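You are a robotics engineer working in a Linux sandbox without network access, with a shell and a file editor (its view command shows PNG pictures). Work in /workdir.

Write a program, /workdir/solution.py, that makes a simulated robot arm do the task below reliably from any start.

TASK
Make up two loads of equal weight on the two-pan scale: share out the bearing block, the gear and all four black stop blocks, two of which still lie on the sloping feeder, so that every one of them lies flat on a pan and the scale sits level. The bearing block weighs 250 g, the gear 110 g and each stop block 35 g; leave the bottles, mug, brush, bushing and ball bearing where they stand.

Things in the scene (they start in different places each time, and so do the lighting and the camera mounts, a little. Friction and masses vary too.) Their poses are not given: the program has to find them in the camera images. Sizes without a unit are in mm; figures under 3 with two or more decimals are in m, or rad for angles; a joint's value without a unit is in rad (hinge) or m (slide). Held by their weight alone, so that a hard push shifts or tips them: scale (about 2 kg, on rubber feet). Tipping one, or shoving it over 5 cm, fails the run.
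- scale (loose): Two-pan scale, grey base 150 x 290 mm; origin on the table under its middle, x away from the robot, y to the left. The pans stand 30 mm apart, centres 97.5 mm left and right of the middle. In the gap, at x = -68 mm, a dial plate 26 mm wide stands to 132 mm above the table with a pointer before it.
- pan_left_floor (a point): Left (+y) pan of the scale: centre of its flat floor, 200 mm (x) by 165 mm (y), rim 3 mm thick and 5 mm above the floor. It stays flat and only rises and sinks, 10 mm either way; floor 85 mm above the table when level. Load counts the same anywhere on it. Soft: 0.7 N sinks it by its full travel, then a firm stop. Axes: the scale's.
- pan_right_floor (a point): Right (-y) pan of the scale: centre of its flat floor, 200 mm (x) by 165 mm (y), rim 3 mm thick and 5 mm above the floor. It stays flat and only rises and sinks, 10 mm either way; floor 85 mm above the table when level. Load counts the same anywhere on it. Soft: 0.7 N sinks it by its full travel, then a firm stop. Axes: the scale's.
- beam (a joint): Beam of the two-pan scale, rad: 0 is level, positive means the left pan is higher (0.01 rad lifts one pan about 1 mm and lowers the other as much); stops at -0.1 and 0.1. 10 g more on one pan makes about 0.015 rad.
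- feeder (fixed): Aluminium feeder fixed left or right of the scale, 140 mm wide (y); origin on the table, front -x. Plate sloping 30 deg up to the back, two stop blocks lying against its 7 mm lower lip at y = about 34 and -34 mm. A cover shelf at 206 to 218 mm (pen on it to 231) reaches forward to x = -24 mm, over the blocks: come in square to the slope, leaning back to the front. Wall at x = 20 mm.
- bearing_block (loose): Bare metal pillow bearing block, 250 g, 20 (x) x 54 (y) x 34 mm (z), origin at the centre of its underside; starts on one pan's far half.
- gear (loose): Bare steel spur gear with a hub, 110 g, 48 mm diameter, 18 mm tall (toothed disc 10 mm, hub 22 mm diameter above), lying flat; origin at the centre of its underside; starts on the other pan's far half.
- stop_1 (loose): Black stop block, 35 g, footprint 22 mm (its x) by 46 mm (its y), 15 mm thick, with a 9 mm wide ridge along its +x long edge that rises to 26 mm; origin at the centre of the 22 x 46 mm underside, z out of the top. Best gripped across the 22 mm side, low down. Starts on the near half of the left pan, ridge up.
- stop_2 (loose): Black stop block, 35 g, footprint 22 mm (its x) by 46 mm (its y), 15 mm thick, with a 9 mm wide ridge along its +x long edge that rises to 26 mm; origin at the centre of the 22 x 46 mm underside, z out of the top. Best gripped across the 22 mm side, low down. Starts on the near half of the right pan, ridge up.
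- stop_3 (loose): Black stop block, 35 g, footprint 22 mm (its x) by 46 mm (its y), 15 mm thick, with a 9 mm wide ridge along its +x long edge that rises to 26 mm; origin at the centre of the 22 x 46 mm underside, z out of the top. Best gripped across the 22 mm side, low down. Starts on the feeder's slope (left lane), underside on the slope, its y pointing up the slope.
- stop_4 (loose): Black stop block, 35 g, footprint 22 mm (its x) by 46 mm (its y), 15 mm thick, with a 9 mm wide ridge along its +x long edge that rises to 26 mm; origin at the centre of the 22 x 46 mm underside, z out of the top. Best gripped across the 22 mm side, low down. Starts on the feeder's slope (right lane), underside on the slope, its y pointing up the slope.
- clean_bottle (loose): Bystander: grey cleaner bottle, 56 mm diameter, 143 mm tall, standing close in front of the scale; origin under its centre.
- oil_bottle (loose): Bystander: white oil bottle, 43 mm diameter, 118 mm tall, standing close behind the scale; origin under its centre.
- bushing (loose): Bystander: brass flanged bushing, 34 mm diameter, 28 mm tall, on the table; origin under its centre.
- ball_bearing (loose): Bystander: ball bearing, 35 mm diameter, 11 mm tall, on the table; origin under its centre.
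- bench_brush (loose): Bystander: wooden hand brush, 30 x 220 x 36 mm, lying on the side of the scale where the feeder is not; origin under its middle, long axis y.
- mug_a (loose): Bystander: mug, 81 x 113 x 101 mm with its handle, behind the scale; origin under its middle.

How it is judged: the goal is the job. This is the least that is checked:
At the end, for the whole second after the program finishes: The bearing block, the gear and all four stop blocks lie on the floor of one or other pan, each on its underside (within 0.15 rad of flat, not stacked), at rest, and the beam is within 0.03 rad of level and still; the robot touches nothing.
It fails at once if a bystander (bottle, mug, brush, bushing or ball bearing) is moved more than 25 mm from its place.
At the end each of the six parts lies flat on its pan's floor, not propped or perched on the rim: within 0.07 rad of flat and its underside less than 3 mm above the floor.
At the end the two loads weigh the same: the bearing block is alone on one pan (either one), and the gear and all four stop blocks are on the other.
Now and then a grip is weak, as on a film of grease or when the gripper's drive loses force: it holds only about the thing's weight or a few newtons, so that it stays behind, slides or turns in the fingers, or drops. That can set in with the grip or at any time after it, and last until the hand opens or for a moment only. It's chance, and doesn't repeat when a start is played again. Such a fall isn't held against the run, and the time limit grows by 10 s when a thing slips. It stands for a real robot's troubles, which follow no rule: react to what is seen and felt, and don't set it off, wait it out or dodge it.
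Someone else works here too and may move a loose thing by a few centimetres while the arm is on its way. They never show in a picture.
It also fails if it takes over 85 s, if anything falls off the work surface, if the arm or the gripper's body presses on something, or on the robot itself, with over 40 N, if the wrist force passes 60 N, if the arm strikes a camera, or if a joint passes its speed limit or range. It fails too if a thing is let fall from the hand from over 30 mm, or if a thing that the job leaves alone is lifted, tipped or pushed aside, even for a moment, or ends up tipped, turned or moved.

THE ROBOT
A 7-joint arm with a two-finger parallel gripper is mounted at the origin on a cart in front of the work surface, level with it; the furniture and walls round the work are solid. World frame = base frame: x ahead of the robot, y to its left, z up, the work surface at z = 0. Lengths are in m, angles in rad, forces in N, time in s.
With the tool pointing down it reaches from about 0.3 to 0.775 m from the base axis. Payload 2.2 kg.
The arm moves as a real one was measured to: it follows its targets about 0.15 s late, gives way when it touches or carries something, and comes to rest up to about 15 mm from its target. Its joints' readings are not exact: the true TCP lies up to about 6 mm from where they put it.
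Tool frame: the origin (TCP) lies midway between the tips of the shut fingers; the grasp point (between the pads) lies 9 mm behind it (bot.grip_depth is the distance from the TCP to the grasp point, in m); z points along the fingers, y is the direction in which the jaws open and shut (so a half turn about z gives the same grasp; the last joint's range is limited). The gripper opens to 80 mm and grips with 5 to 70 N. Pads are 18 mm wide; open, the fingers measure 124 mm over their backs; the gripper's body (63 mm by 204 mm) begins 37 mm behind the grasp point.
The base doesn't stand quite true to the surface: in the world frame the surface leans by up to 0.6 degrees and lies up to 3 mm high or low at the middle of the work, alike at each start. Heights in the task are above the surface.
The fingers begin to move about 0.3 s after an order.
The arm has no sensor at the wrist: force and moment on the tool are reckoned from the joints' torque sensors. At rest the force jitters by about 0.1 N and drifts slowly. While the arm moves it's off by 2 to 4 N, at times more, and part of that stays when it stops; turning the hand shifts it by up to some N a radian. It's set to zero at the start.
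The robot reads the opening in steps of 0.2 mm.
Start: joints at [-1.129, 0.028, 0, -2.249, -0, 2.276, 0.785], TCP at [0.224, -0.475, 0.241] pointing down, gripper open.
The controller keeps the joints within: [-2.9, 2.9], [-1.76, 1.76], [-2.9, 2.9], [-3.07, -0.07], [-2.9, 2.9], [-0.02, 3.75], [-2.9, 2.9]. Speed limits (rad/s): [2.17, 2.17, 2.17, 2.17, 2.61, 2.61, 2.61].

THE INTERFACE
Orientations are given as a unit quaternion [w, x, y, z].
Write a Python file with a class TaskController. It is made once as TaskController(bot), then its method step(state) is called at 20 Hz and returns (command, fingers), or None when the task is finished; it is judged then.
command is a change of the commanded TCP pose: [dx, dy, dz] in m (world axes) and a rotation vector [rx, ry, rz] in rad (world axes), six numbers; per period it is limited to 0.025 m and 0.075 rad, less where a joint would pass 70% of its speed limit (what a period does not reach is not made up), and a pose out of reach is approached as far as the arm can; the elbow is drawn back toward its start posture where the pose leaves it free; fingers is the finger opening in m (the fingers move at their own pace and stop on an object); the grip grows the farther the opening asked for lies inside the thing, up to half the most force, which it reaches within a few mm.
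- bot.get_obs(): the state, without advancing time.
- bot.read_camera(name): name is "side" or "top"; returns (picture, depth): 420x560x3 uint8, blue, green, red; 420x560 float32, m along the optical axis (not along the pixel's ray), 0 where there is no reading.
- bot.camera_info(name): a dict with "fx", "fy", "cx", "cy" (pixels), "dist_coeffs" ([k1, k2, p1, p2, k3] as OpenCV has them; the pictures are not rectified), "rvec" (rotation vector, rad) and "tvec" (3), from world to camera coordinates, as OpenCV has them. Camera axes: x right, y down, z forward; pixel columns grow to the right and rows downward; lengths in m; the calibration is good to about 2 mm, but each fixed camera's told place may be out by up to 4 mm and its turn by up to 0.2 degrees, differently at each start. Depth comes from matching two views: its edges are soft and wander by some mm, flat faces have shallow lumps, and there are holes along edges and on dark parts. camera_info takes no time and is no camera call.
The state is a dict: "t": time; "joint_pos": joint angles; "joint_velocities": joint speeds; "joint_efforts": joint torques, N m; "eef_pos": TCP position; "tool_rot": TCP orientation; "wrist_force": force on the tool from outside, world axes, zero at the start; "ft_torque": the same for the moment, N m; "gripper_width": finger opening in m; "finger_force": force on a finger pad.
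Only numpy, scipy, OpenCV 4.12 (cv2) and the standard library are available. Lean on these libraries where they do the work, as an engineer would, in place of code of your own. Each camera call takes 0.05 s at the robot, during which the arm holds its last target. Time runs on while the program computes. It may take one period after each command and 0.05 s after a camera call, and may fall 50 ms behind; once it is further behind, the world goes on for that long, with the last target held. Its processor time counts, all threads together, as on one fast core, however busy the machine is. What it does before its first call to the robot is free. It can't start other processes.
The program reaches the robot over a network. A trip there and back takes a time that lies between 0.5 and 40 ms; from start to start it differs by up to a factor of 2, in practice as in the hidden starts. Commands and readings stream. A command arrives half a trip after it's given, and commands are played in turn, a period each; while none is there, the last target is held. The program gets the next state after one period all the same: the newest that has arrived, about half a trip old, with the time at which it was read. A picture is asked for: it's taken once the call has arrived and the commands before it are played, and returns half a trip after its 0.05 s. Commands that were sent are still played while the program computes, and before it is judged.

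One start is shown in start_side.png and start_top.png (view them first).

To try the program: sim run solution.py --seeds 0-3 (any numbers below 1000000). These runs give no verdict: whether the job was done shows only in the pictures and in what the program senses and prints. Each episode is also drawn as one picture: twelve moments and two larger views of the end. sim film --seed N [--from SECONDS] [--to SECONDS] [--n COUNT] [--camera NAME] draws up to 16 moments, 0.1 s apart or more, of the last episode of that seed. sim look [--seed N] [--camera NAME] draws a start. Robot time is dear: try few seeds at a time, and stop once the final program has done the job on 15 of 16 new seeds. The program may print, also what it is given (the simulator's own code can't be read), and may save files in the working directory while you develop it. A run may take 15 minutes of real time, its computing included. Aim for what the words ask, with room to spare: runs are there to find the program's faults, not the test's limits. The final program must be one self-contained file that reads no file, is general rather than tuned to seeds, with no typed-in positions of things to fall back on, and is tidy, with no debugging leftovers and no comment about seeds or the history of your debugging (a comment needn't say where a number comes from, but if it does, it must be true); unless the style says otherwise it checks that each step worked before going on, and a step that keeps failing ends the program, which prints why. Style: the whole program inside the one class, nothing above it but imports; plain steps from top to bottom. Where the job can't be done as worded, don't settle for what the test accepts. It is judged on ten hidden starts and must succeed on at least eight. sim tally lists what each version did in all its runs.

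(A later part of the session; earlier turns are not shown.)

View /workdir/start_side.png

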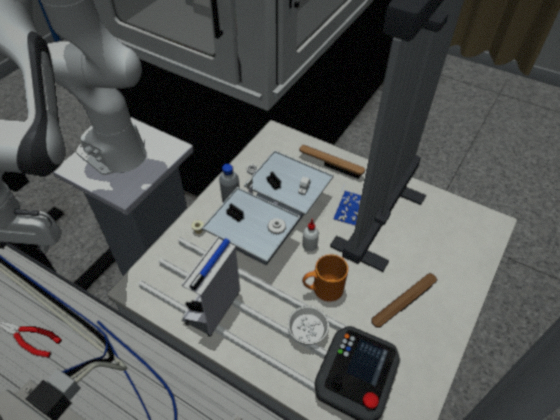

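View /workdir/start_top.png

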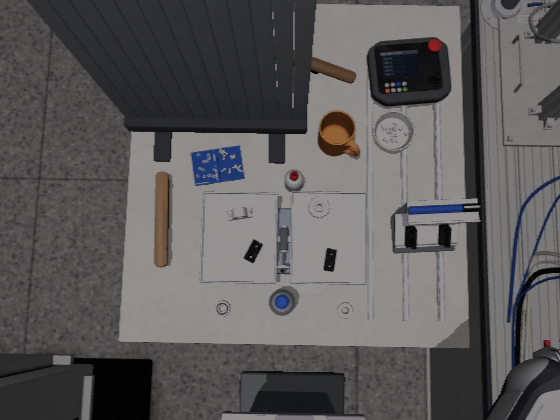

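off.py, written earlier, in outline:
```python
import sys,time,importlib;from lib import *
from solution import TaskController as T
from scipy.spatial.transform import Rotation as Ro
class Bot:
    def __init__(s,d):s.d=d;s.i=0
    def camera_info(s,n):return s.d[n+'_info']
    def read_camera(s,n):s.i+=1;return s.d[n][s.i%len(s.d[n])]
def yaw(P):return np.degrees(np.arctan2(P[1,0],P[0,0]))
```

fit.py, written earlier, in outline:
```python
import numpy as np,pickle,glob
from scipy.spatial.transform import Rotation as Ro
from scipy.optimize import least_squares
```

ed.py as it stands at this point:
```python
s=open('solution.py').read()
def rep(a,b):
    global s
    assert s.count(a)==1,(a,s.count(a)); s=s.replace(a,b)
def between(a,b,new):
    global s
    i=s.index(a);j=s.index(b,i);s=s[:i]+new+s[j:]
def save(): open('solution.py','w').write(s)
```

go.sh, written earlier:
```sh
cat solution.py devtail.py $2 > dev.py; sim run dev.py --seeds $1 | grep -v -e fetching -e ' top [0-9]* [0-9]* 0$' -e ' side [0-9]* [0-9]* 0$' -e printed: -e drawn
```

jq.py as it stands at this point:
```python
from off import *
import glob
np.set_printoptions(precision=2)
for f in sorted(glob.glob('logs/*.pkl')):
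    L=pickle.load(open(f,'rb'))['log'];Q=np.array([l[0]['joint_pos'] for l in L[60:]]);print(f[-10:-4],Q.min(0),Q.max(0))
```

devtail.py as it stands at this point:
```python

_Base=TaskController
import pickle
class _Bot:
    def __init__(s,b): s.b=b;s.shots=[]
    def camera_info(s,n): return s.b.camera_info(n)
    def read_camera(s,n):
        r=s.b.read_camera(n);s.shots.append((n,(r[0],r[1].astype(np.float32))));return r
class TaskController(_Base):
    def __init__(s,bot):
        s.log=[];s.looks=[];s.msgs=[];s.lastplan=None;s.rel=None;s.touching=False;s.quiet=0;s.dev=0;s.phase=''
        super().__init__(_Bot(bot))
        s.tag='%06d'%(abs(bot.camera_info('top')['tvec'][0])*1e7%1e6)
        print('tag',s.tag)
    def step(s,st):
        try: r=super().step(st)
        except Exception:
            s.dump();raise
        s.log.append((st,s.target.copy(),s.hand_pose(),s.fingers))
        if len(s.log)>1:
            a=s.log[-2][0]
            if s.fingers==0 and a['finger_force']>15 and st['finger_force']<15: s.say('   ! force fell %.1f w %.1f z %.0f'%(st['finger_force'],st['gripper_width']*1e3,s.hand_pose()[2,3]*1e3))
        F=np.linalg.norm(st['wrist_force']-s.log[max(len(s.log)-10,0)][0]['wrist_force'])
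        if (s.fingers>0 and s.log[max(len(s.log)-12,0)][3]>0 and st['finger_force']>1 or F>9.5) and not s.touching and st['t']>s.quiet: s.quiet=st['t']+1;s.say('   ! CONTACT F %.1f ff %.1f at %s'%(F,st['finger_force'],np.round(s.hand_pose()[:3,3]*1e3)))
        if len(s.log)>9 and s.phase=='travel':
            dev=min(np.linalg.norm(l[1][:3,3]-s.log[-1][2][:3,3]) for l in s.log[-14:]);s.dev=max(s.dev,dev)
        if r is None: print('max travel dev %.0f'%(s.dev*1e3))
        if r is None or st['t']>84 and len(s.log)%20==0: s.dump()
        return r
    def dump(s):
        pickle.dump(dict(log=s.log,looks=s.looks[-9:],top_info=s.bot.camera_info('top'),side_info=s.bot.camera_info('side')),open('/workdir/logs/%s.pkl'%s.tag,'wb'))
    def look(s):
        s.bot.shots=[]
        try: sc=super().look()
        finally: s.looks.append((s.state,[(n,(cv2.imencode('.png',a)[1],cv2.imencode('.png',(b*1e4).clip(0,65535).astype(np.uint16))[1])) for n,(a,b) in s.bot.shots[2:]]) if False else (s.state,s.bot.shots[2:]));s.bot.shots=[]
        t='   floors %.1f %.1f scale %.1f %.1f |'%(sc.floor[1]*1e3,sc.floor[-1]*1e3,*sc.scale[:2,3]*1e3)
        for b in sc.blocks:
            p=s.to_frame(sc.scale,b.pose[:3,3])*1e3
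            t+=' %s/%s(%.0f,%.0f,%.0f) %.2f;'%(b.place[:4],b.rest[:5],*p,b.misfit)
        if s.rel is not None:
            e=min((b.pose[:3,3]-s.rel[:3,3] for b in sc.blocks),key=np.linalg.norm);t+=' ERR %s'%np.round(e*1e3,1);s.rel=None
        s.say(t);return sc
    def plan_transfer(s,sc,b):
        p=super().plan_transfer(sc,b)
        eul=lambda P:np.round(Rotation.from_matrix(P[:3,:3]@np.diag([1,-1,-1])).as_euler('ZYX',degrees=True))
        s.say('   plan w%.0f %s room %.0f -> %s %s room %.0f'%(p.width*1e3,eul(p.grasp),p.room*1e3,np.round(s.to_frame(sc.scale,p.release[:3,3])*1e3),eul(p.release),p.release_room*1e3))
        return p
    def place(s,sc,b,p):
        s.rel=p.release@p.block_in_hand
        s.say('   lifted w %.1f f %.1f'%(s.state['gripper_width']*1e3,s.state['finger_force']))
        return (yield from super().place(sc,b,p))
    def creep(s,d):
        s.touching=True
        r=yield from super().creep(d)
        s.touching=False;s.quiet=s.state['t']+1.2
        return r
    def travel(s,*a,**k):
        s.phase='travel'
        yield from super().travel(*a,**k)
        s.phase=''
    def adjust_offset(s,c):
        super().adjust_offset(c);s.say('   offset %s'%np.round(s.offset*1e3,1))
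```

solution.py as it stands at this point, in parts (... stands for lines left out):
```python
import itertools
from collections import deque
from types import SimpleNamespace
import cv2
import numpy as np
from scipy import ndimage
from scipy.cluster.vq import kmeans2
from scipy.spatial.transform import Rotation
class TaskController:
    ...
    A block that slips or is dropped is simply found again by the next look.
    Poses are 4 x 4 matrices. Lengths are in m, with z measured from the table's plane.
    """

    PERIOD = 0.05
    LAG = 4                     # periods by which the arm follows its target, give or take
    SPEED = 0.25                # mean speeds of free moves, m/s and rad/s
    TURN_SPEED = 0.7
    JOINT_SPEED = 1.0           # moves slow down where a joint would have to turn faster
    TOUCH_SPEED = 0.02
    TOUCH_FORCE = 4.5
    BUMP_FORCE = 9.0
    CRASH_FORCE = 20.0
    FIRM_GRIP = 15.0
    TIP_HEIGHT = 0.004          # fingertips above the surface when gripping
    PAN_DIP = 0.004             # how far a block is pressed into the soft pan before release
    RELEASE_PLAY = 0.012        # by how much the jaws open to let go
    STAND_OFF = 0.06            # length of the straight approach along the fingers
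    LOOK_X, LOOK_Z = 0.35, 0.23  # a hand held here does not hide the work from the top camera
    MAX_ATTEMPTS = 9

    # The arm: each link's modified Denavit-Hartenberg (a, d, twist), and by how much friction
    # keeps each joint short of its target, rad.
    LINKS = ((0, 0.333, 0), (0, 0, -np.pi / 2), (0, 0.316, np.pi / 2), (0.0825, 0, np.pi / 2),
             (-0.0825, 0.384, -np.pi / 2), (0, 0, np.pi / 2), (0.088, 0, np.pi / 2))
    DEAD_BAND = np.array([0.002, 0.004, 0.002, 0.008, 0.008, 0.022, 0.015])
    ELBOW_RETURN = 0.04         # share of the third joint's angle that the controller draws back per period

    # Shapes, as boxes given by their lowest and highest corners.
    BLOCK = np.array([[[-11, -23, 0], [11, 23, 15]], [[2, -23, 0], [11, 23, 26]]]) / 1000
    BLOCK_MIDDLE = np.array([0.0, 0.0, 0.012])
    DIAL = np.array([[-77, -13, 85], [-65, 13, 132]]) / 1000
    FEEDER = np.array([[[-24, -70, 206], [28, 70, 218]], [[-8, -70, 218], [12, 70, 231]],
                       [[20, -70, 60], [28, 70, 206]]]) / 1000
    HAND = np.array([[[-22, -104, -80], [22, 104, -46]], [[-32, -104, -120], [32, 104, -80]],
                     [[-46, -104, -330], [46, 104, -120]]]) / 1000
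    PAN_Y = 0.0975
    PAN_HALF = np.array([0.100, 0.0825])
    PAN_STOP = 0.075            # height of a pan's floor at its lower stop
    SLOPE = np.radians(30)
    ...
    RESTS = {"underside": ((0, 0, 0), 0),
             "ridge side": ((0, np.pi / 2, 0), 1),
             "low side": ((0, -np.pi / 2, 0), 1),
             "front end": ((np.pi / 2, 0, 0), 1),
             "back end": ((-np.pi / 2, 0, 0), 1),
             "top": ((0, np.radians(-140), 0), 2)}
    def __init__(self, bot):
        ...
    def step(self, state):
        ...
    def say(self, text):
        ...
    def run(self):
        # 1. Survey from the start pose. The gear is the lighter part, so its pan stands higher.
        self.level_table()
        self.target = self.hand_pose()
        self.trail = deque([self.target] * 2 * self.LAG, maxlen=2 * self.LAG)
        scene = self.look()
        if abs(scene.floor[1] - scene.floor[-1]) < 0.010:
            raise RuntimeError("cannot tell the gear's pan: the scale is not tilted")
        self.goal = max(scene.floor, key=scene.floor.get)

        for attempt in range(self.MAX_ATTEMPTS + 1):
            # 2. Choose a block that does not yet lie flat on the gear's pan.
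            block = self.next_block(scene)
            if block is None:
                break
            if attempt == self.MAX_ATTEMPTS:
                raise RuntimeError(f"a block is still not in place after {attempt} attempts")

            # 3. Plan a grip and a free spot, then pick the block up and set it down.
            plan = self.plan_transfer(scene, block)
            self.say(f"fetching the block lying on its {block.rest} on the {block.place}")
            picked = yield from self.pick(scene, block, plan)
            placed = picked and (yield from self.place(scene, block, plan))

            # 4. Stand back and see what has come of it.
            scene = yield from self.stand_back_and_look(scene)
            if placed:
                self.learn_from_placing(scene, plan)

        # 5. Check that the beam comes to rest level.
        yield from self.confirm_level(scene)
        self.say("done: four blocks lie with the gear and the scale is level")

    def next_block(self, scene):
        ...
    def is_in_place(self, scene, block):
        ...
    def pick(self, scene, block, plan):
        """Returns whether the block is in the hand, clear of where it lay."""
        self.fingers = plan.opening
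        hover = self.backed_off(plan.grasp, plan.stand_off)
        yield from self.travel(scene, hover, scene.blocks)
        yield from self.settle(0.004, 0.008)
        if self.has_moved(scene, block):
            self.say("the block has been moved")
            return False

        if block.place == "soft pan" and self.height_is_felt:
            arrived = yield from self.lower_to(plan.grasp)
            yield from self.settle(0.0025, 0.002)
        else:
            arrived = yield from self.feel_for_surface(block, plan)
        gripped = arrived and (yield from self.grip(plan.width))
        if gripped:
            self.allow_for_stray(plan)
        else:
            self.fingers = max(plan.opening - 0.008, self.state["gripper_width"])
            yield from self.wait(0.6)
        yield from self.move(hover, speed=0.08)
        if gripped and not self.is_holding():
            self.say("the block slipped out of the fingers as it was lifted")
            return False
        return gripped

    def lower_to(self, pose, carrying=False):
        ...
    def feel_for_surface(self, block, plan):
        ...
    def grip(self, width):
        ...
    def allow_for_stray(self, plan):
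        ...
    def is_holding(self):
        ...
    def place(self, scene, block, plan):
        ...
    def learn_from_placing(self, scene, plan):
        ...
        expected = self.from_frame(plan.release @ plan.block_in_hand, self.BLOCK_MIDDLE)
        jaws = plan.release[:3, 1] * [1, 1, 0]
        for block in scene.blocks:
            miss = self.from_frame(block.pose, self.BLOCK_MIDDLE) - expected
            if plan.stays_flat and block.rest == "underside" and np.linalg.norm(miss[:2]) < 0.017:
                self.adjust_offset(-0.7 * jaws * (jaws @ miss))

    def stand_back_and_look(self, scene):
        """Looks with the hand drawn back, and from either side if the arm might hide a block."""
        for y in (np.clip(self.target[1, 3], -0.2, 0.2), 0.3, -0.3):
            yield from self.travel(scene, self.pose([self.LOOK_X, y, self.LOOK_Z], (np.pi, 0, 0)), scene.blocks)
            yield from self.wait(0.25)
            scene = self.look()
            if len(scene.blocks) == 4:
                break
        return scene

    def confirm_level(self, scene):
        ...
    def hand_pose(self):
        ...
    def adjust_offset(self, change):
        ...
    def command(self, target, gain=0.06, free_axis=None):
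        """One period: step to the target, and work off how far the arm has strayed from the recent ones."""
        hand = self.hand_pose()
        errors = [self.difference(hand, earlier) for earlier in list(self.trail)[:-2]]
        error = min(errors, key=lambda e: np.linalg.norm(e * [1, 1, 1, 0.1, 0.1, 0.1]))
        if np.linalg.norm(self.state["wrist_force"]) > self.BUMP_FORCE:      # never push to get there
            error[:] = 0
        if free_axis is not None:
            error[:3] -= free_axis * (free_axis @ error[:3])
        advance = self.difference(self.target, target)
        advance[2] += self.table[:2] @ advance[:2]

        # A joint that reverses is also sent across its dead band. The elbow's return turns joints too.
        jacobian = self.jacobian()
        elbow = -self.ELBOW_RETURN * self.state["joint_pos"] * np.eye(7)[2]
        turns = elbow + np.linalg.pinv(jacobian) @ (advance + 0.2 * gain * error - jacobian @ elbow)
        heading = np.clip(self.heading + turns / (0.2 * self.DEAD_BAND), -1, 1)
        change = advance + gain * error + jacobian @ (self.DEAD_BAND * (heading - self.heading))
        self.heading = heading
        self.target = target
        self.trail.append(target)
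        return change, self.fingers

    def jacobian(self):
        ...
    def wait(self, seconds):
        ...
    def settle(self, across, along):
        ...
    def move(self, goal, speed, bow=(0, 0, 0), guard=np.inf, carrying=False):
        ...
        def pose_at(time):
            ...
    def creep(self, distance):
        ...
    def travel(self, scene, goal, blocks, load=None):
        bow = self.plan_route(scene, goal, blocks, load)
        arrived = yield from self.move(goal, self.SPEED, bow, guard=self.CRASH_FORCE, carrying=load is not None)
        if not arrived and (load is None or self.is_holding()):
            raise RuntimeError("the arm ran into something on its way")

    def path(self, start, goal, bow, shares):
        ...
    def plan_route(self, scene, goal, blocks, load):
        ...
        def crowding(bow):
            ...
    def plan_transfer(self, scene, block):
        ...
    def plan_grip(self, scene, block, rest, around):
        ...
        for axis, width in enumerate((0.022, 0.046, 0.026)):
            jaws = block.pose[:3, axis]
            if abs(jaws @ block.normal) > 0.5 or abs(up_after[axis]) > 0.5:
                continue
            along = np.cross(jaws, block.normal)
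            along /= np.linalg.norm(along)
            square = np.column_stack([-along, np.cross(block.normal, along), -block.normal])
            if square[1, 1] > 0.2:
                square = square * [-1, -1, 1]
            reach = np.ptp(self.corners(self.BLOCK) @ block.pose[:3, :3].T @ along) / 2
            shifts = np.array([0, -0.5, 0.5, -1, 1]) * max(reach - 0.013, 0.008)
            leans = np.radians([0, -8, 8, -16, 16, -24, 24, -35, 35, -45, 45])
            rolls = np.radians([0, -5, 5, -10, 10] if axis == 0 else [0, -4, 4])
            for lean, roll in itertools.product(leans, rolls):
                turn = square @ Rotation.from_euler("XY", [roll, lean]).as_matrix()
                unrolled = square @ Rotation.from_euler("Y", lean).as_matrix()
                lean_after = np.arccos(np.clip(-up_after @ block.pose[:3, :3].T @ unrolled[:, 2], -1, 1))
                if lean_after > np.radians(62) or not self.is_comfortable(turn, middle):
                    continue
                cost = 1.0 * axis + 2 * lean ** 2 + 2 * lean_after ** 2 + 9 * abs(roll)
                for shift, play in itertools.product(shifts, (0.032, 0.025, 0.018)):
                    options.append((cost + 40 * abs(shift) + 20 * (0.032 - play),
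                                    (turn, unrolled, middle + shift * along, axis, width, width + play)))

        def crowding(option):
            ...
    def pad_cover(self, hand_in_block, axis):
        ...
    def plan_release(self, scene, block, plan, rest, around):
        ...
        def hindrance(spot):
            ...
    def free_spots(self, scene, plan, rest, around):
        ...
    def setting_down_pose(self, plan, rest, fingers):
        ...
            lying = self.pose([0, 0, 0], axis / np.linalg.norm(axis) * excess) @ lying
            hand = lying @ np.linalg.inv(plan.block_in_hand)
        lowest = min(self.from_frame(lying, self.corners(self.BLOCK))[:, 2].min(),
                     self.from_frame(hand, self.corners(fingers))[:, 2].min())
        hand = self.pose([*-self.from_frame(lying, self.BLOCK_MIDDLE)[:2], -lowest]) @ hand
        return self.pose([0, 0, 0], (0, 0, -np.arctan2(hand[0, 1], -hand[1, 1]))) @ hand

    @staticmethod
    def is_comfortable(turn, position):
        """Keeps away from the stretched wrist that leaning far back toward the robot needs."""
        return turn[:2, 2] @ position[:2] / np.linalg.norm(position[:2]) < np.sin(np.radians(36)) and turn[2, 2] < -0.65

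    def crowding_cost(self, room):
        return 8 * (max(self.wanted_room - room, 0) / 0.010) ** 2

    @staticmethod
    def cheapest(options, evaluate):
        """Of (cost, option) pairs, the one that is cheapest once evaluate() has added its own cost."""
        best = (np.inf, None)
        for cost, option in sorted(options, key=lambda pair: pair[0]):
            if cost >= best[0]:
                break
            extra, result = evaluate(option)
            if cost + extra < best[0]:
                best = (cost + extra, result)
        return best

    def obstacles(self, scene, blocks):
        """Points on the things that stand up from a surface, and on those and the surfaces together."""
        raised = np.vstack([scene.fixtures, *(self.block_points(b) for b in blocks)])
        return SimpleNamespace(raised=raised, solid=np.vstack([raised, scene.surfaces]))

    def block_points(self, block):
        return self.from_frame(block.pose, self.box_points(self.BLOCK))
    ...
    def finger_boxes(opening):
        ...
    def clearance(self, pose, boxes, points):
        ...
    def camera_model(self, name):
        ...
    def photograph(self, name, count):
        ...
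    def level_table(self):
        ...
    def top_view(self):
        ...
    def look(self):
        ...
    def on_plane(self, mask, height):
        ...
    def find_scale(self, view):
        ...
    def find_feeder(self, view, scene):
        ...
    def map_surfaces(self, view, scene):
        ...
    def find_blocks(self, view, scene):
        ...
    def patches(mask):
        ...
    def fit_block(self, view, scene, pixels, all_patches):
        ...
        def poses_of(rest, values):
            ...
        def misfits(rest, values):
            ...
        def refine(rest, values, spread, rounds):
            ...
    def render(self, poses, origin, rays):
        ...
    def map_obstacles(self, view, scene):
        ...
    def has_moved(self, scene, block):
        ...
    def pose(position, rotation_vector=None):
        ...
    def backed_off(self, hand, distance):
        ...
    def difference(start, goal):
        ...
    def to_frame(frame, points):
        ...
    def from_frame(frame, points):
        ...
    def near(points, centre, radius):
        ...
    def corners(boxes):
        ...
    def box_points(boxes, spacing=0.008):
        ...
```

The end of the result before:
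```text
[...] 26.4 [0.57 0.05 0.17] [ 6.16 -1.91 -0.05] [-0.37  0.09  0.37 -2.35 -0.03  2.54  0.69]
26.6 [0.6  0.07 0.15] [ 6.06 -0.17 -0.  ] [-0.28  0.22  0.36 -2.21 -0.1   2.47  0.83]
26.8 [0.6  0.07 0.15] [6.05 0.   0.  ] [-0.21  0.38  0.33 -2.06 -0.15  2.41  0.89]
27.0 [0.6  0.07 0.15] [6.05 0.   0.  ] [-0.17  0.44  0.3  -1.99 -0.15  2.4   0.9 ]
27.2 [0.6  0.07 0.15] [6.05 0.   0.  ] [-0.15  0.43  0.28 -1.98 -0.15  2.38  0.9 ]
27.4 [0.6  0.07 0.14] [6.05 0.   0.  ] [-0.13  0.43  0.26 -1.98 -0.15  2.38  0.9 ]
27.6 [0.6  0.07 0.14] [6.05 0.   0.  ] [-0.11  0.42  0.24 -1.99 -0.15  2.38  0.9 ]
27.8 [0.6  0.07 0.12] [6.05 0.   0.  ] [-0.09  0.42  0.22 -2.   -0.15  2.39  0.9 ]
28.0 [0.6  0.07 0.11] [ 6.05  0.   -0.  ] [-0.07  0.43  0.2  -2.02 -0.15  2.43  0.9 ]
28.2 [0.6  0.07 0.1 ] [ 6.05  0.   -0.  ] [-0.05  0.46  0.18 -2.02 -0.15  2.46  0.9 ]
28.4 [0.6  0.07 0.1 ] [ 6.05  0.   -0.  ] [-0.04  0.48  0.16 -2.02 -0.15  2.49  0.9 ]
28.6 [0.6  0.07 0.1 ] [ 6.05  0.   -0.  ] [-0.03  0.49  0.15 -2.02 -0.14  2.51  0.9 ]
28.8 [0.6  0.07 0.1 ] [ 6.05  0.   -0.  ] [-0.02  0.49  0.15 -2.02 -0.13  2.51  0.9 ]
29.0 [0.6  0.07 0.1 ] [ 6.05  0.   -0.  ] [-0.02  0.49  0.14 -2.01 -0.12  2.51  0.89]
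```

```bash
cd /workdir; cat > emu.py <<'E'
from off import *
from fit import DH
np.set_printoptions(precision=2)
def fk(q):
    M=np.eye(4);F=[]
    for (a,d,al),t in zip(DH,q):
        ca,sa,ct,st=np.cos(al*np.pi/2),np.sin(al*np.pi/2),np.cos(t),np.sin(t)
        M=M@np.array([[ct,-st,0,a],[st*ca,ct*ca,-sa,-sa*d],[st*sa,ct*sa,ca,ca*d],[0,0,0,1]]);F.append(M)
    H=M@T.pose([0,0,.2192],(0,0,-np.pi/4));F=np.array(F)
    return H,np.hstack([np.cross(F[:,:3,2],H[:3,3]-F[:,:3,3]),F[:,:3,2]]).T,F[3,:3,3]
def follow(q,poses):
    out=[]
    for P in poses:
        H,J,el=fk(q);e=np.eye(7)[2]*-.04*q;Ji=J.T@np.linalg.inv(J@J.T+1e-5*np.eye(6))
        dq=e+Ji@(T.difference(H,P)-J@e);q=q+dq/max(1,abs(dq).max()/.085)
        az=np.arctan2(H[1,3],H[0,3]);out.append([*q,el[1]*np.cos(az)-el[0]*np.sin(az),el[1]])
    return q,np.array(out)
def bend(H):
    z=H[:3,2];w=H[:3,3]-.219*z;u=w[:2]/np.linalg.norm(w[:2]);lean=np.arctan2(z[:2]@u,-z[2]);side=abs(z[1]*u[0]-z[0]*u[1])
    r,h=np.linalg.norm(w[:2])-.088*np.cos(lean),w[2]-.333-.088*np.sin(lean);d=np.hypot(r,h)
    fore=np.arctan2(h,r)-np.arccos(np.clip((.393**2+d*d-.327**2)/(2*.393*d),-1,1))+.212
    return fore+np.pi/2-lean,side
c=T.__new__(T);D=T.pose([0,0,0],(np.pi,0,0))
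def seg(a,b,n):u=np.arange(1,n+1)/n;return list(c.path(a,b,np.zeros(3),u*u*(3-2*u)))
q0=np.array([-1.129,.028,0,-2.249,0,2.276,.785])
def at(P):return follow(q0,seg(fk(q0)[0],P,60)+[P]*60)[0]
if __name__=='__main__':
  L=pickle.load(open('logs/087415.pkl','rb'))['log'];l=[x for x in L if 14.5<x[0]['t']<24]
  q,o=follow(l[0][0]['joint_pos'],[x[1] for x in l]);print(o[40],l[44][0]['joint_pos'],o[-1],l[-1][0]['joint_pos'],sep='\n')
  P=T.pose([.5,0,.08])@D;print(np.pi-at(P)[5],bend(P))
  for start in('across','beside'):
   for lean in(22,30,38):
    res=[]
    for x,y,yaw,roll in [(x,y,yaw,r) for x in(.48,.6) for y in(-.22,-.34) for yaw in(-10,10) for r in(0,10)]:
        A=T.pose([.35,.14 if start=='across' else y,.23])@D
        G=T.pose([x,y,.06],Ro.from_euler('ZYX',[yaw,-lean,roll],degrees=True).as_rotvec())@D;Hv=c.backed_off(G,.09);E=T.pose([.5,.1,.145])@D
        q,o=follow(at(A),seg(A,Hv,55)+[Hv]*15+seg(Hv,G,45)+[G]*50+seg(G,Hv,22)+seg(Hv,E,60))
        res.append([x,y,yaw,roll,abs(o[:,7]).max(),abs(o[:,2]).max(),*bend(G),*bend(Hv)])
    res=np.array(res);print(start,lean);print(res[np.argsort(-res[:,4])[:4]])
E
python3 emu.py
```

```text
[-0.03  0.17 -0.43 -2.44  1.05  2.81 -0.74  0.02 -0.04]
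[ 0.1   0.16 -0.54 -2.46  1.03  2.81 -0.71]
[-0.5   0.37 -0.08 -2.19  1.18  2.77 -1.    0.01 -0.1 ]
[-0.87  0.5   0.33 -2.16  1.01  2.97 -0.9 ]
0.4462136111459567 (np.float64(0.8668392496977612), np.float64(1.2246467991473532e-16))
across 22
[[  0.48  -0.34  10.    10.     0.03   0.54   0.79   0.4    0.98   0.4 ]
 [  0.48  -0.22 -10.     0.     0.03   0.34   0.27   0.11   0.44   0.12]
 [  0.48  -0.34  10.     0.     0.03   0.5    0.56   0.29   0.72   0.31]
 [  0.48  -0.34 -10.    10.     0.03   0.51   0.57   0.35   0.74   0.36]]
across 30
[[  0.48  -0.22 -10.     0.     0.27   2.15   0.05   0.16   0.19   0.18]
 [  0.48  -0.22  10.     0.     0.06   1.23   0.19   0.34   0.37   0.37]
 [  0.48  -0.34 -10.     0.     0.06   0.72   0.22   0.26   0.34   0.28]
 [  0.48  -0.22 -10.    10.     0.06   1.2    0.15   0.35   0.33   0.38]]
across 38
[[  0.48  -0.22 -10.    10.     0.3    1.97  -0.07   0.41   0.07   0.45]
 [  0.48  -0.22  10.     0.     0.29   2.02   0.01   0.44   0.17   0.48]
 [  0.48  -0.22 -10.     0.     0.28   2.18  -0.18   0.21  -0.08   0.24]
 [  0.48  -0.34 -10.     0.     0.27   2.1    0.02   0.33   0.11   0.37]]
beside 22
[[  0.6   -0.34  10.    10.     0.04   0.15   0.92   0.39   1.05   0.39]
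 [  0.6   -0.34 -10.    10.     0.03   0.15   0.71   0.31   0.82   0.33]
 [  0.6   -0.34  10.     0.     0.03   0.17   0.71   0.26   0.81   0.27]
 [  0.48  -0.34  10.    10.     0.02   0.13   0.79   0.4    0.98   0.4 ]]
beside 30
[[  0.6   -0.34  10.    10.     0.04   0.18   0.76   0.48   0.89   0.5 ]
 [  0.6   -0.34  10.     0.     0.03   0.24   0.54   0.36   0.63   0.38]
 [  0.6   -0.22 -10.     0.     0.03   0.35   0.24   0.11   0.32   0.12]
 [  0.48  -0.22 -10.     0.     0.03   0.24   0.05   0.16   0.19   0.18]]
beside 38
[[  0.6   -0.34 -10.     0.     0.06   0.59   0.18   0.25   0.21   0.28]
 [  0.6   -0.34  10.    10.     0.05   0.21   0.61   0.58   0.74   0.6 ]
 [  0.6   -0.22 -10.     0.     0.04   0.64   0.03   0.14   0.06   0.15]
 [  0.6   -0.34  10.     0.     0.04   0.29   0.37   0.46   0.45   0.49]]
```

```bash
cd /workdir; sed -i 's/,-1,1))+.212/,-1,1))-.212/' emu.py; cat > nul.py <<'E'
from emu import *
import glob
A=[];b=[]
for f in sorted(glob.glob('logs/*.pkl')):
    L=pickle.load(open(f,'rb'))['log']
    for i in range(8,len(L)-3,3):
        dt=L[i+2][0]['t']-L[i-2][0]['t'];q=L[i][0]['joint_pos'];v=(L[i+2][0]['joint_pos']-L[i-2][0]['joint_pos'])/dt
        if dt>.21 or L[i][0]['t']-L[i-8][0]['t']>.42 or abs(v).max()>.4:continue
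        n=np.linalg.svd(fk(q)[1])[2][-1];A.append(n*(q0-q));b.append(n@v)
A=np.array(A);b=np.array(b);w=np.linalg.lstsq(A,b,rcond=None)[0];print(w,b.std(),(b-A@w).std())
E
python3 nul.py
```

```text
[-0.    0.49  0.49 -0.57  0.62  0.86  0.04] 0.10448318473616686 0.029257399462958543
```

```bash
cd /workdir; sed -i 's/e=np.eye(7)\[2\]\*-.04\*q/e=.028*np.array([0,1,1,1,1,1,0])*(q0-q)/' emu.py; python3 emu.py; cat > emu2.py <<'E'
from emu import *
rng=np.random.default_rng(0);res=[]
starts={y:at(T.pose([.35,y,.23])@D) for y in(-.3,-.15,0,.15,.3)}
for k in range(260):
    p=[rng.uniform(.4,.64),rng.uniform(-.3,.3),rng.choice([.01,.08,.1])];az=rng.uniform(-np.pi,np.pi)*(.5 if k%2 else 1);ln=rng.uniform(0,.78)
    G=T.pose(p,np.array([np.sin(az),-np.cos(az),0])*ln)@T.pose([0,0,0],(0,0,rng.uniform(-1.6,1.6)))@D
    y=rng.choice(list(starts));A=T.pose([.35,y,.23])@D;Hv=c.backed_off(G,.06);E=T.pose([.35,np.clip(p[1],-.2,.2),.23])@D
    q,o=follow(starts[y],seg(A,Hv,55)+[Hv]*15+seg(Hv,G,45)+[G]*40+seg(G,Hv,22)+seg(Hv,E,50))
    res.append([*bend(G),abs(o[:,7]).max(),abs(o[:,6]).max(),abs(o[:,4]).max()])
res=np.array(res);print(res[res[:,2]>.09][np.argsort(-res[res[:,2]>.09][:,0])][:25]);print((res[:,3]>2.8).sum())
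E
python3 emu2.py
```

```text
[ 0.02  0.17 -0.48 -2.43  1.06  2.81 -0.75  0.03 -0.03]
[ 0.1   0.16 -0.54 -2.46  1.03  2.81 -0.71]
[-0.89  0.39  0.32 -2.22  0.97  2.88 -0.88 -0.03 -0.14]
[-0.87  0.5   0.33 -2.16  1.01  2.97 -0.9 ]
0.4463784809027329 (np.float64(0.4428392496977611), np.float64(1.2246467991473532e-16))
across 22
[[  0.6   -0.34  10.    10.     0.05   0.37   0.49   0.39   0.63   0.39]
 [  0.6   -0.22  10.    10.     0.05   0.3    0.29   0.36   0.44   0.37]
 [  0.6   -0.34 -10.    10.     0.05   0.32   0.28   0.31   0.39   0.33]
 [  0.6   -0.22 -10.    10.     0.05   0.35   0.11   0.27   0.23   0.28]]
across 30
[[  0.48  -0.22 -10.    10.     0.15   2.23  -0.27   0.35  -0.1    0.38]
 [  0.48  -0.22  10.     0.     0.14   2.28  -0.23   0.34  -0.05   0.37]
 [  0.48  -0.22 -10.     0.     0.12   2.6   -0.38   0.16  -0.23   0.18]
 [  0.6   -0.34  10.    10.     0.07   0.44   0.34   0.48   0.47   0.5 ]]
across 38
[[  0.48  -0.34  10.    10.     0.21   2.21   0.12   0.61   0.32   0.62]
 [  0.48  -0.22  10.    10.     0.21   2.12  -0.18   0.57   0.04   0.6 ]
 [  0.48  -0.22 -10.    10.     0.21   2.23  -0.49   0.41  -0.35   0.45]
 [  0.48  -0.22  10.     0.     0.2    2.25  -0.41   0.44  -0.25   0.48]]
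beside 22
[[  0.6   -0.34  10.    10.     0.06   0.29   0.49   0.39   0.63   0.39]
 [  0.6   -0.22  10.    10.     0.06   0.34   0.29   0.36   0.44   0.37]
 [  0.6   -0.22 -10.    10.     0.06   0.42   0.11   0.27   0.23   0.28]
 [  0.6   -0.34 -10.    10.     0.06   0.33   0.28   0.31   0.39   0.33]]
beside 30
[[  0.6   -0.22 -10.    10.     0.09   0.73  -0.11   0.3   -0.01   0.33]
 [  0.6   -0.34 -10.    10.     0.08   0.56   0.08   0.37   0.17   0.39]
 [  0.6   -0.22  10.     0.     0.08   0.69  -0.07   0.29   0.03   0.31]
 [  0.6   -0.34  10.    10.     0.08   0.4    0.34   0.48   0.47   0.5 ]]
beside 38
[[  0.6   -0.34 -10.     0.     0.11   0.81  -0.25   0.25  -0.22   0.28]
 [  0.6   -0.34  10.     0.     0.11   0.7   -0.05   0.46   0.03   0.49]
 [  0.6   -0.34 -10.    10.     0.1    0.73  -0.12   0.43  -0.06   0.47]
 [  0.6   -0.34  10.    10.     0.1    0.5    0.18   0.58   0.31   0.6 ]]
[[ 0.94  0.61  0.09  1.13  0.57]
 [ 0.76  0.56  0.09  1.46  0.72]
 [ 0.75  0.64  0.24  1.46  0.5 ]
 [ 0.4   0.66  0.11  0.71  0.9 ]
 [ 0.38  0.55  0.09  1.18  0.81]
 [ 0.2   0.65  0.11  1.15  1.11]
 [-0.03  0.53  0.11  1.13  1.16]
 [-0.16  0.61  0.22  2.8   1.05]
 [-0.25  0.03  0.18  1.46  1.  ]
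 [-0.27  0.26  0.12  3.23  0.51]
 [-0.34  0.02  0.18  2.88  2.1 ]
 [-0.46  0.21  0.14  2.57  2.24]
 [-0.52  0.01  0.15  1.52  2.83]
 [-0.58  0.16  0.15  1.34  0.81]
 [-0.6   0.02  0.12  1.92  0.74]
 [-0.7   0.41  0.15  2.57  0.82]
 [-0.73  0.05  0.16  0.38  0.96]]
21
```

```bash
cd /workdir; python3 - <<'E'
from ed import *
rep("    ELBOW_RETURN = 0.04         # share of the third joint's angle that the controller draws back per period\n",
    "    POSTURE_PULL = 0.028 * np.array([0, 1, 1, 1, 1, 1, 0])     # the controller's pull to the start posture, per period\n")
rep('''elbow = -self.ELBOW_RETURN * self.state["joint_pos"] * np.eye(7)[2]''','''elbow = self.POSTURE_PULL * (self.start_joints - self.state["joint_pos"])''')
rep("        self.target = self.hand_pose()\n","        self.start_joints = self.state[\"joint_pos\"]\n        self.target = self.hand_pose()\n")
between("    @staticmethod\n    def is_comfortable","    def crowding_cost",'''    @staticmethod
    def is_comfortable(turn, position):
        """Whether the wrist stays bent in this pose. Leaning back until it is straight swings the elbow out."""
        pointing = turn[:, 2]
        wrist = position - 0.219 * pointing
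        distance = np.linalg.norm(wrist[:2])
        lean = np.arctan2(pointing[:2] @ wrist[:2] / distance, -pointing[2])
        out, up = distance - 0.088 * np.cos(lean), wrist[2] - 0.333 - 0.088 * np.sin(lean)
        upper_arm, forearm, span = 0.327, 0.393, np.hypot(out, up)
        fold = np.arccos(np.clip((forearm ** 2 + span ** 2 - upper_arm ** 2) / (2 * forearm * span), -1, 1))
        forearm_pitch = np.arctan2(up, out) - fold - np.arctan2(0.0825, 0.384)
        return forearm_pitch + np.pi / 2 - lean > 0.05 and pointing[2] < -0.65

''')
rep('''                if lean_after > np.radians(62) or not self.is_comfortable(turn, middle):
''','''                needed = block.place == "feeder" and np.radians(20) < np.arcsin(turn[0, 2]) < self.SLOPE + 0.02
                if lean_after > np.radians(62) or not (needed or self.is_comfortable(turn, middle)):
''')
rep("            if square[1, 1] > 0.2:\n","            if square[:, 1] @ [0.17, -1, 0] < 0:       # of the two half turns, the one well inside the last joint's range\n")
rep('''        yield from self.travel(scene, hover, scene.blocks)
''','''        if block.place == "feeder" and abs(self.target[1, 3] - hover[1, 3]) > 0.08:
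            # Cross the table upright: leaning back on the way would straighten the wrist.
            yield from self.travel(scene, self.look_pose(hover[1, 3]), scene.blocks)
        yield from self.travel(scene, hover, scene.blocks)
''')
between("    def stand_back_and_look","            yield from self.wait(0.25)",'''    def look_pose(self, y):
        return self.pose([self.LOOK_X, y, self.LOOK_Z], (np.pi, 0, 0))

    def stand_back_and_look(self, scene, fetched):
        """Looks with the hand drawn back, by the feeder if it has more; from either side if a block is hidden."""
        feeder_next = any(b.place == "feeder" and b is not fetched for b in scene.blocks)
        first = scene.feeder[1, 3] if feeder_next else self.target[1, 3]
        for y in (first, 0.3 if first < 0 else -0.3):
            yield from self.travel(scene, self.look_pose(y), scene.blocks)
''')
rep("self.stand_back_and_look(scene)","self.stand_back_and_look(scene, block)")
rep("by the feeder if it has more; from either side if a block is hidden","by the feeder if it has more; from the other side too if a block is missing")
rep("self.move(goal, self.SPEED, bow,","self.move(goal, speed, bow,")
rep("        bow = self.plan_route(scene, goal, blocks, load)\n","        bow = self.plan_route(scene, goal, blocks, load)\n        speed = self.SPEED if load is None else self.CARRY_SPEED\n")
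rep("    TURN_SPEED =","    CARRY_SPEED = 0.16\n    TURN_SPEED =")
save()
s=open('devtail.py').read()
s=s.replace("print('max travel dev %.0f'%(s.dev*1e3))","print('max travel dev %.0f q3 %.2f'%(s.dev*1e3,max(abs(l[0]['joint_pos'][2]) for l in s.log)))")
open('devtail.py','w').write(s)
E
cat > inj3.py <<'E'

_D=TaskController
class TaskController(_D):
    n=0
    def plan_transfer(s,sc,b):
        s.n+=1
        if s.n in(1,3):
            d=b.pose[:3,int(s.tag)%2]*.025*(-1 if s.n==3 and int(s.tag)%2 else 1);m=s.from_frame(b.pose,s.BLOCK_MIDDLE)
            for k,v in sc.views.items():
                c=s.cameras[k];u=c.rays/np.linalg.norm(c.rays,axis=2,keepdims=True)
                px=lambda p:np.array(np.unravel_index((u@(p-c.origin)).argmax(),u.shape[:2]))
                v.brightness=np.roll(v.brightness,px(m+d)-px(m),(0,1))
            b.pose[:3,3]+=d;b.foot=b.foot+d;s.say('>>> seen at a place 25 mm off')
        return super().plan_transfer(sc,b)
E
export OMP_NUM_THREADS=1 OPENBLAS_NUM_THREADS=1; python3 pack.py; bash go.sh 35-35 | grep -v lifted;  bash go.sh 42-45 inj3.py | grep -v -e lifted -e offset
```

```text
[[ 9.    9.85  0.09 11.5   8.42  0.07 10.92  4.4   0.06]
 [10.19 12.39  0.1  11.5   9.44  0.07 10.92  5.68  0.07]
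 [11.62 13.81  0.13 11.66 10.7   0.08 11.16  9.66  0.07]
 [13.27 17.57  0.22 12.5  17.8   0.12 13.74 12.22  0.11]
 [16.   24.7   0.42 14.53 22.09  0.22 15.17 21.52  0.44]]
seed 35: stopped at 85.00 s: out of time (85.0 s, 1.93 s of it while the program computed)
  peaks (forces smoothed over 0.04 s; joint_speed as a share of its limit): {'wrist_N': 10.42, 'joint_speed': 0.69}
    tag 087415
      0.0 s     floors 95.2 75.1 scale 537.1 14.8 | soft/under(-31,75,95) 0.10; firm/under(-55,-82,75) 0.11; feed/under(-39,-344,56) 0.15; feed/under(-36,-280,58) 0.27;
      0.0 s     plan w22 [-17.   0.   0.] room 14 -> [29. 58. 95.] [31.  0.  0.] room 14
      5.5 s     offset [0.  0.  2.3]
     14.8 s     floors 95.4 74.8 scale 536.9 14.5 | soft/under(-31,76,95) 0.10; soft/under(33,62,95) 0.13; feed/under(-40,-344,55) 0.15; feed/under(-36,-280,57) 0.25; ERR [3.4 3.9 4.2]
     14.8 s     offset [ 0.6 -1.   2.3]
     14.8 s     plan w22 [  8. -30.   4.] room 11 -> [ -0. 137.  96.] [31.  0.  0.] room 16
     19.5 s     offset [ 1.3 -1.   2.3]
     32.2 s     floors 90.6 79.7 scale 536.7 15.0 | soft/under(-30,75,91) 0.08; soft/under(33,60,91) 0.15; soft/ridge(4,123,102) 0.16; feed/under(-38,-280,56) 0.22; ERR [  5.4 -12.8  10.2]
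     32.2 s     plan w46 [-60. -35.   0.] room 13 -> [ 50. 152.  96.] [-84.  42.   0.] room 12
     49.5 s     floors 90.8 79.8 scale 537.1 14.7 | soft/under(-31,75,91) 0.08; soft/ridge(49,165,102) 0.09; feed/under(-39,-280,56) 0.13; soft/under(33,61,91) 0.15; ERR [-3.  16.  12.7]
     49.5 s     plan w46 [ 95. -35.   0.] room 7 -> [ 43. 151.  96.] [96. 42.  0.] room 15
     65.3 s     floors 90.4 79.8 scale 537.0 15.0 | soft/under(-31,75,90) 0.09; soft/ridge(37,136,101) 0.13; soft/under(33,60,90) 0.13; feed/under(-36,-281,56) 0.19; ERR [ -3.5 -18.8  12.1]
     65.3 s     plan w46 [94. 35.  0.] room 12 -> [ 50. 151.  93.] [ 96. -42.  -0.] room 10
     80.4 s     floors 90.6 79.7 scale 537.4 14.7 | soft/under(-31,75,91) 0.09; soft/ridge(49,163,102) 0.09; soft/under(33,61,91) 0.14; feed/under(-34,-280,58) 0.30; ERR [-2.9 13.6 11.3]
     80.4 s     plan w46 [ 98. -35.  -5.] room 8 -> [ 43. 153.  93.] [96. 42. -0.] room 14
1 run
seed 42: ran (62.0 s, 2.08 s of it while the program computed)
  peaks (forces smoothed over 0.04 s; joint_speed as a share of its limit): {'wrist_N': 11.05, 'joint_speed': 0.61}
    tag 093164
      0.0 s     floors 74.8 94.5 scale 562.0 10.9 | soft/under(-29,-110,94) 0.08; firm/under(-58,72,75) 0.11; feed/under(-14,260,59) 0.24; feed/under(-13,332,60) 0.25;
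      0.0 s  >>> seen at a place 25 mm off
      0.0 s     plan w22 [17.  8.  0.] room 10 -> [  44. -133.   96.] [27.  8. -0.] room 18
      6.0 s  the fingertips did not meet the surface where it was seen
      8.9 s     floors 74.8 94.4 scale 562.3 10.6 | firm/under(-56,73,75) 0.09; soft/under(-30,-110,94) 0.10; feed/under(-13,262,59) 0.21; feed/under(-11,332,61) 0.31;
      8.9 s     plan w22 [18.  8. -0.] room 16 -> [  37. -133.   96.] [28.  8. -0.] room 19
     23.6 s     floors 74.9 94.6 scale 562.0 10.8 | soft/under(-31,-110,95) 0.08; soft/under(29,-134,95) 0.11; feed/under(-13,261,58) 0.20; feed/under(-11,332,59) 0.29; ERR [0.4 3.3 4.1]
     23.6 s  >>> seen at a place 25 mm off
     23.6 s     plan w22 [ -0. -30.  -8.] room 4 -> [ -75. -144.   97.] [3. 0. 0.] room 11
     26.0 s  the block has been moved
     27.6 s     floors 74.7 94.5 scale 561.8 10.9 | soft/under(-29,-110,94) 0.07; soft/under(30,-134,94) 0.13; feed/under(-14,332,59) 0.22; feed/under(-13,261,58) 0.22;
     27.6 s     plan w22 [  1. -30.   1.] room 16 -> [  7. -58.  94.] [27.  0.  0.] room 16
     34.6 s     ! force fell 8.3 w 21.9 z 62
     34.6 s  the grip is weak
     45.2 s     floors 79.3 90.3 scale 561.9 11.2 | soft/under(-29,-111,90) 0.06; soft/under(31,-134,90) 0.09; soft/under(4,-62,90) 0.10; feed/under(-13,259,57) 0.23; ERR [-2.8 -3.4 -0.2]
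     45.2 s     plan w22 [  3. -30.  -5.] room 15 -> [-49. -55.  91.] [-23.   0.   0.] room 11
     59.1 s     floors 84.2 85.7 scale 561.8 11.0 | soft/under(-29,-110,86) 0.06; soft/under(-58,-51,86) 0.10; soft/under(4,-61,86) 0.10; soft/under(30,-134,86) 0.11; ERR [-0.9 -0.5 -0.6]
     60.4 s  done: four blocks lie with the gear and the scale is level
    max travel dev 16 q3 0.76
seed 43: ran (53.94 s, 1.84 s of it while the program computed)
  peaks (forces smoothed over 0.04 s; joint_speed as a share of its limit): {'wrist_N': 10.7, 'joint_speed': 0.56}
    tag 292877
      0.0 s     floors 94.0 74.4 scale 553.0 3.2 | firm/under(-40,-129,74) 0.10; soft/under(-35,70,94) 0.16; feed/under(27,344,58) 0.19; feed/under(21,280,59) 0.21;
      0.0 s  >>> seen at a place 25 mm off
      0.0 s     plan w22 [8. 0. 0.] room 12 -> [22. 51. 94.] [4. 0. 0.] room 11
      3.9 s  the block has been moved
      6.3 s     floors 94.0 74.2 scale 554.2 2.9 | firm/under(-41,-129,74) 0.10; soft/under(-37,71,94) 0.15; feed/under(29,343,59) 0.26; feed/under(21,281,59) 0.28;
      6.3 s     plan w22 [6. 0. 0.] room 12 -> [22. 51. 94.] [4. 0. 0.] room 11
     21.1 s     floors 94.3 74.4 scale 554.1 2.8 | soft/under(24,55,94) 0.09; soft/under(-36,71,94) 0.15; feed/under(26,344,58) 0.21; feed/under(19,281,59) 0.23; ERR [2.4 3.9 4.3]
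     21.1 s  >>> seen at a place 25 mm off
     21.1 s     plan w22 [ -8. -30.   2.] room 12 -> [  7. 137.  94.] [-86.   0.   0.] room 18
     36.9 s     floors 89.5 79.3 scale 553.2 2.5 | soft/under(1,109,90) 0.09; soft/under(25,55,90) 0.13; soft/under(-36,71,90) 0.15; feed/under(20,282,57) 0.22; ERR [ -5.4 -28.4  -0.8]
     36.9 s     plan w22 [ -6. -30.  -4.] room 15 -> [-58. 137.  90.] [4. 0. 0.] room 16
     50.9 s     floors 84.8 84.3 scale 554.3 2.6 | soft/under(0,110,85) 0.12; soft/under(24,54,85) 0.13; soft/under(-36,71,85) 0.14; soft/under(-64,136,85) 0.16; ERR [-5.4 -1.5 -0.7]
     52.3 s  done: four blocks lie with the gear and the scale is level
    max travel dev 15 q3 0.53
seed 44: ran (63.36 s, 1.2 s of it while the program computed)
  peaks (forces smoothed over 0.04 s; joint_speed as a share of its limit): {'wrist_N': 12.8, 'joint_speed': 0.53}
    tag 313177
      0.0 s     floors 94.7 74.3 scale 531.2 8.1 | firm/under(-56,-78,74) 0.09; soft/under(-53,109,95) 0.12; feed/under(77,268,56) 0.23; feed/under(87,334,56) 0.27;
      0.0 s  >>> seen at a place 25 mm off
      0.0 s     plan w46 [83.  0.  0.] room 16 -> [-7. 44. 95.] [96.  0.  0.] room 14
      5.0 s  the block has been moved
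      7.9 s     floors 94.6 74.1 scale 531.0 8.0 | firm/under(-56,-78,74) 0.10; soft/under(-52,109,95) 0.14; feed/under(82,268,57) 0.28; feed/under(89,333,56) 0.31;
      7.9 s     plan w22 [-5. 16. -0.] room 12 -> [-9. 58. 97.] [ 7. 16.  0.] room 17
     21.4 s     floors 94.7 73.9 scale 530.6 8.1 | soft/under(-52,109,95) 0.14; soft/under(-5,60,95) 0.18; feed/under(85,334,55) 0.20; feed/under(76,267,55) 0.24; ERR [1.8 2.7 4.1]
     21.4 s  >>> seen at a place 25 mm off
     21.4 s     plan w22 [ -7. -30.   3.] room 13 -> [-65.  58.  95.] [7. 0. 0.] room 9
     28.1 s  the fingers stopped at 0 mm
     31.2 s     floors 94.9 74.1 scale 530.8 7.9 | soft/under(-52,109,95) 0.15; soft/under(-5,60,95) 0.18; feed/under(77,269,55) 0.29; feed/under(90,326,58) 0.35;
     31.2 s     plan w22 [ -2. -30.  -0.] room 9 -> [-65.  58.  95.] [7. 0. 0.] room 9
     46.1 s     floors 91.7 77.5 scale 531.0 8.0 | soft/under(-72,57,92) 0.15; soft/under(-52,109,92) 0.16; soft/under(-6,60,92) 0.18; feed/under(78,269,55) 0.26; ERR [-6.5 -1.6  0.8]
     46.1 s     plan w22 [ -4. -22.  -9.] room 13 -> [  2. 135.  97.] [32.  8.  0.] room 18
     60.4 s     floors 86.7 82.4 scale 531.1 8.2 | soft/under(4,141,87) 0.11; soft/under(-52,109,87) 0.13; soft/under(-72,58,87) 0.15; soft/under(-6,60,87) 0.17; ERR [-3.3  3.9 -1.1]
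     61.8 s  done: four blocks lie with the gear and the scale is level
    max travel dev 15 q3 0.65
seed 45: ran (68.27 s, 2.48 s of it while the program computed)
  peaks (forces smoothed over 0.04 s; joint_speed as a share of its limit): {'wrist_N': 11.13, 'joint_speed': 0.58}
    tag 139105
      0.0 s     floors 94.6 74.7 scale 556.6 13.7 | firm/under(-56,-85,75) 0.14; feed/under(-17,-335,56) 0.15; soft/under(-55,69,95) 0.17; feed/under(-12,-267,57) 0.20;
      0.0 s  >>> seen at a place 25 mm off
      0.0 s     plan w46 [97.  0.  0.] room 16 -> [ 43. 151.  95.] [95.  0.  0.] room 17
      5.6 s  the block has been moved
      8.5 s     floors 94.4 74.7 scale 556.9 12.9 | firm/under(-56,-84,75) 0.12; soft/under(-55,70,94) 0.15; feed/under(-17,-334,55) 0.18; feed/under(-12,-265,56) 0.26;
      8.5 s     plan w22 [ 5. 24.  0.] room 12 -> [-49. 137.  99.] [ 5. 24. -0.] room 16
     22.7 s     floors 94.4 74.6 scale 556.3 13.4 | soft/under(-55,137,94) 0.12; soft/under(-55,69,94) 0.13; feed/under(-16,-334,56) 0.16; feed/under(-13,-266,55) 0.21; ERR [1.5 0.7 3.9]
     22.7 s  >>> seen at a place 25 mm off
     22.7 s     plan w22 [  5. -30.  -2.] room 11 -> [-0. 51. 94.] [30.  0.  0.] room 9
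     29.8 s  the fingers stopped at 0 mm
     32.9 s     floors 94.5 74.4 scale 556.1 14.0 | soft/under(-55,137,94) 0.14; soft/under(-55,68,94) 0.15; feed/under(-18,-335,55) 0.18; feed/under(-11,-267,56) 0.24;
     32.9 s     plan w22 [  6. -30.  -2.] room 12 -> [-0. 51. 94.] [30.  0.  0.] room 9
     49.4 s     floors 90.9 78.3 scale 556.1 13.9 | soft/under(-54,136,91) 0.13; soft/under(3,51,91) 0.15; soft/under(-55,68,91) 0.16; feed/under(-12,-267,56) 0.21; ERR [3.1 0.7 0.4]
     49.4 s     plan w22 [  7. -30.   7.] room 15 -> [ 14. 123.  95.] [5. 0. 0.] room 20
     65.2 s     floors 86.0 83.4 scale 556.5 13.4 | soft/under(12,119,86) 0.12; soft/under(2,53,86) 0.12; soft/under(-56,137,86) 0.16; soft/under(-55,69,86) 0.17; ERR [-1.5 -3.9 -0.9]
     66.6 s  done: four blocks lie with the gear and the scale is level
    max travel dev 15 q3 0.83
4 run
```

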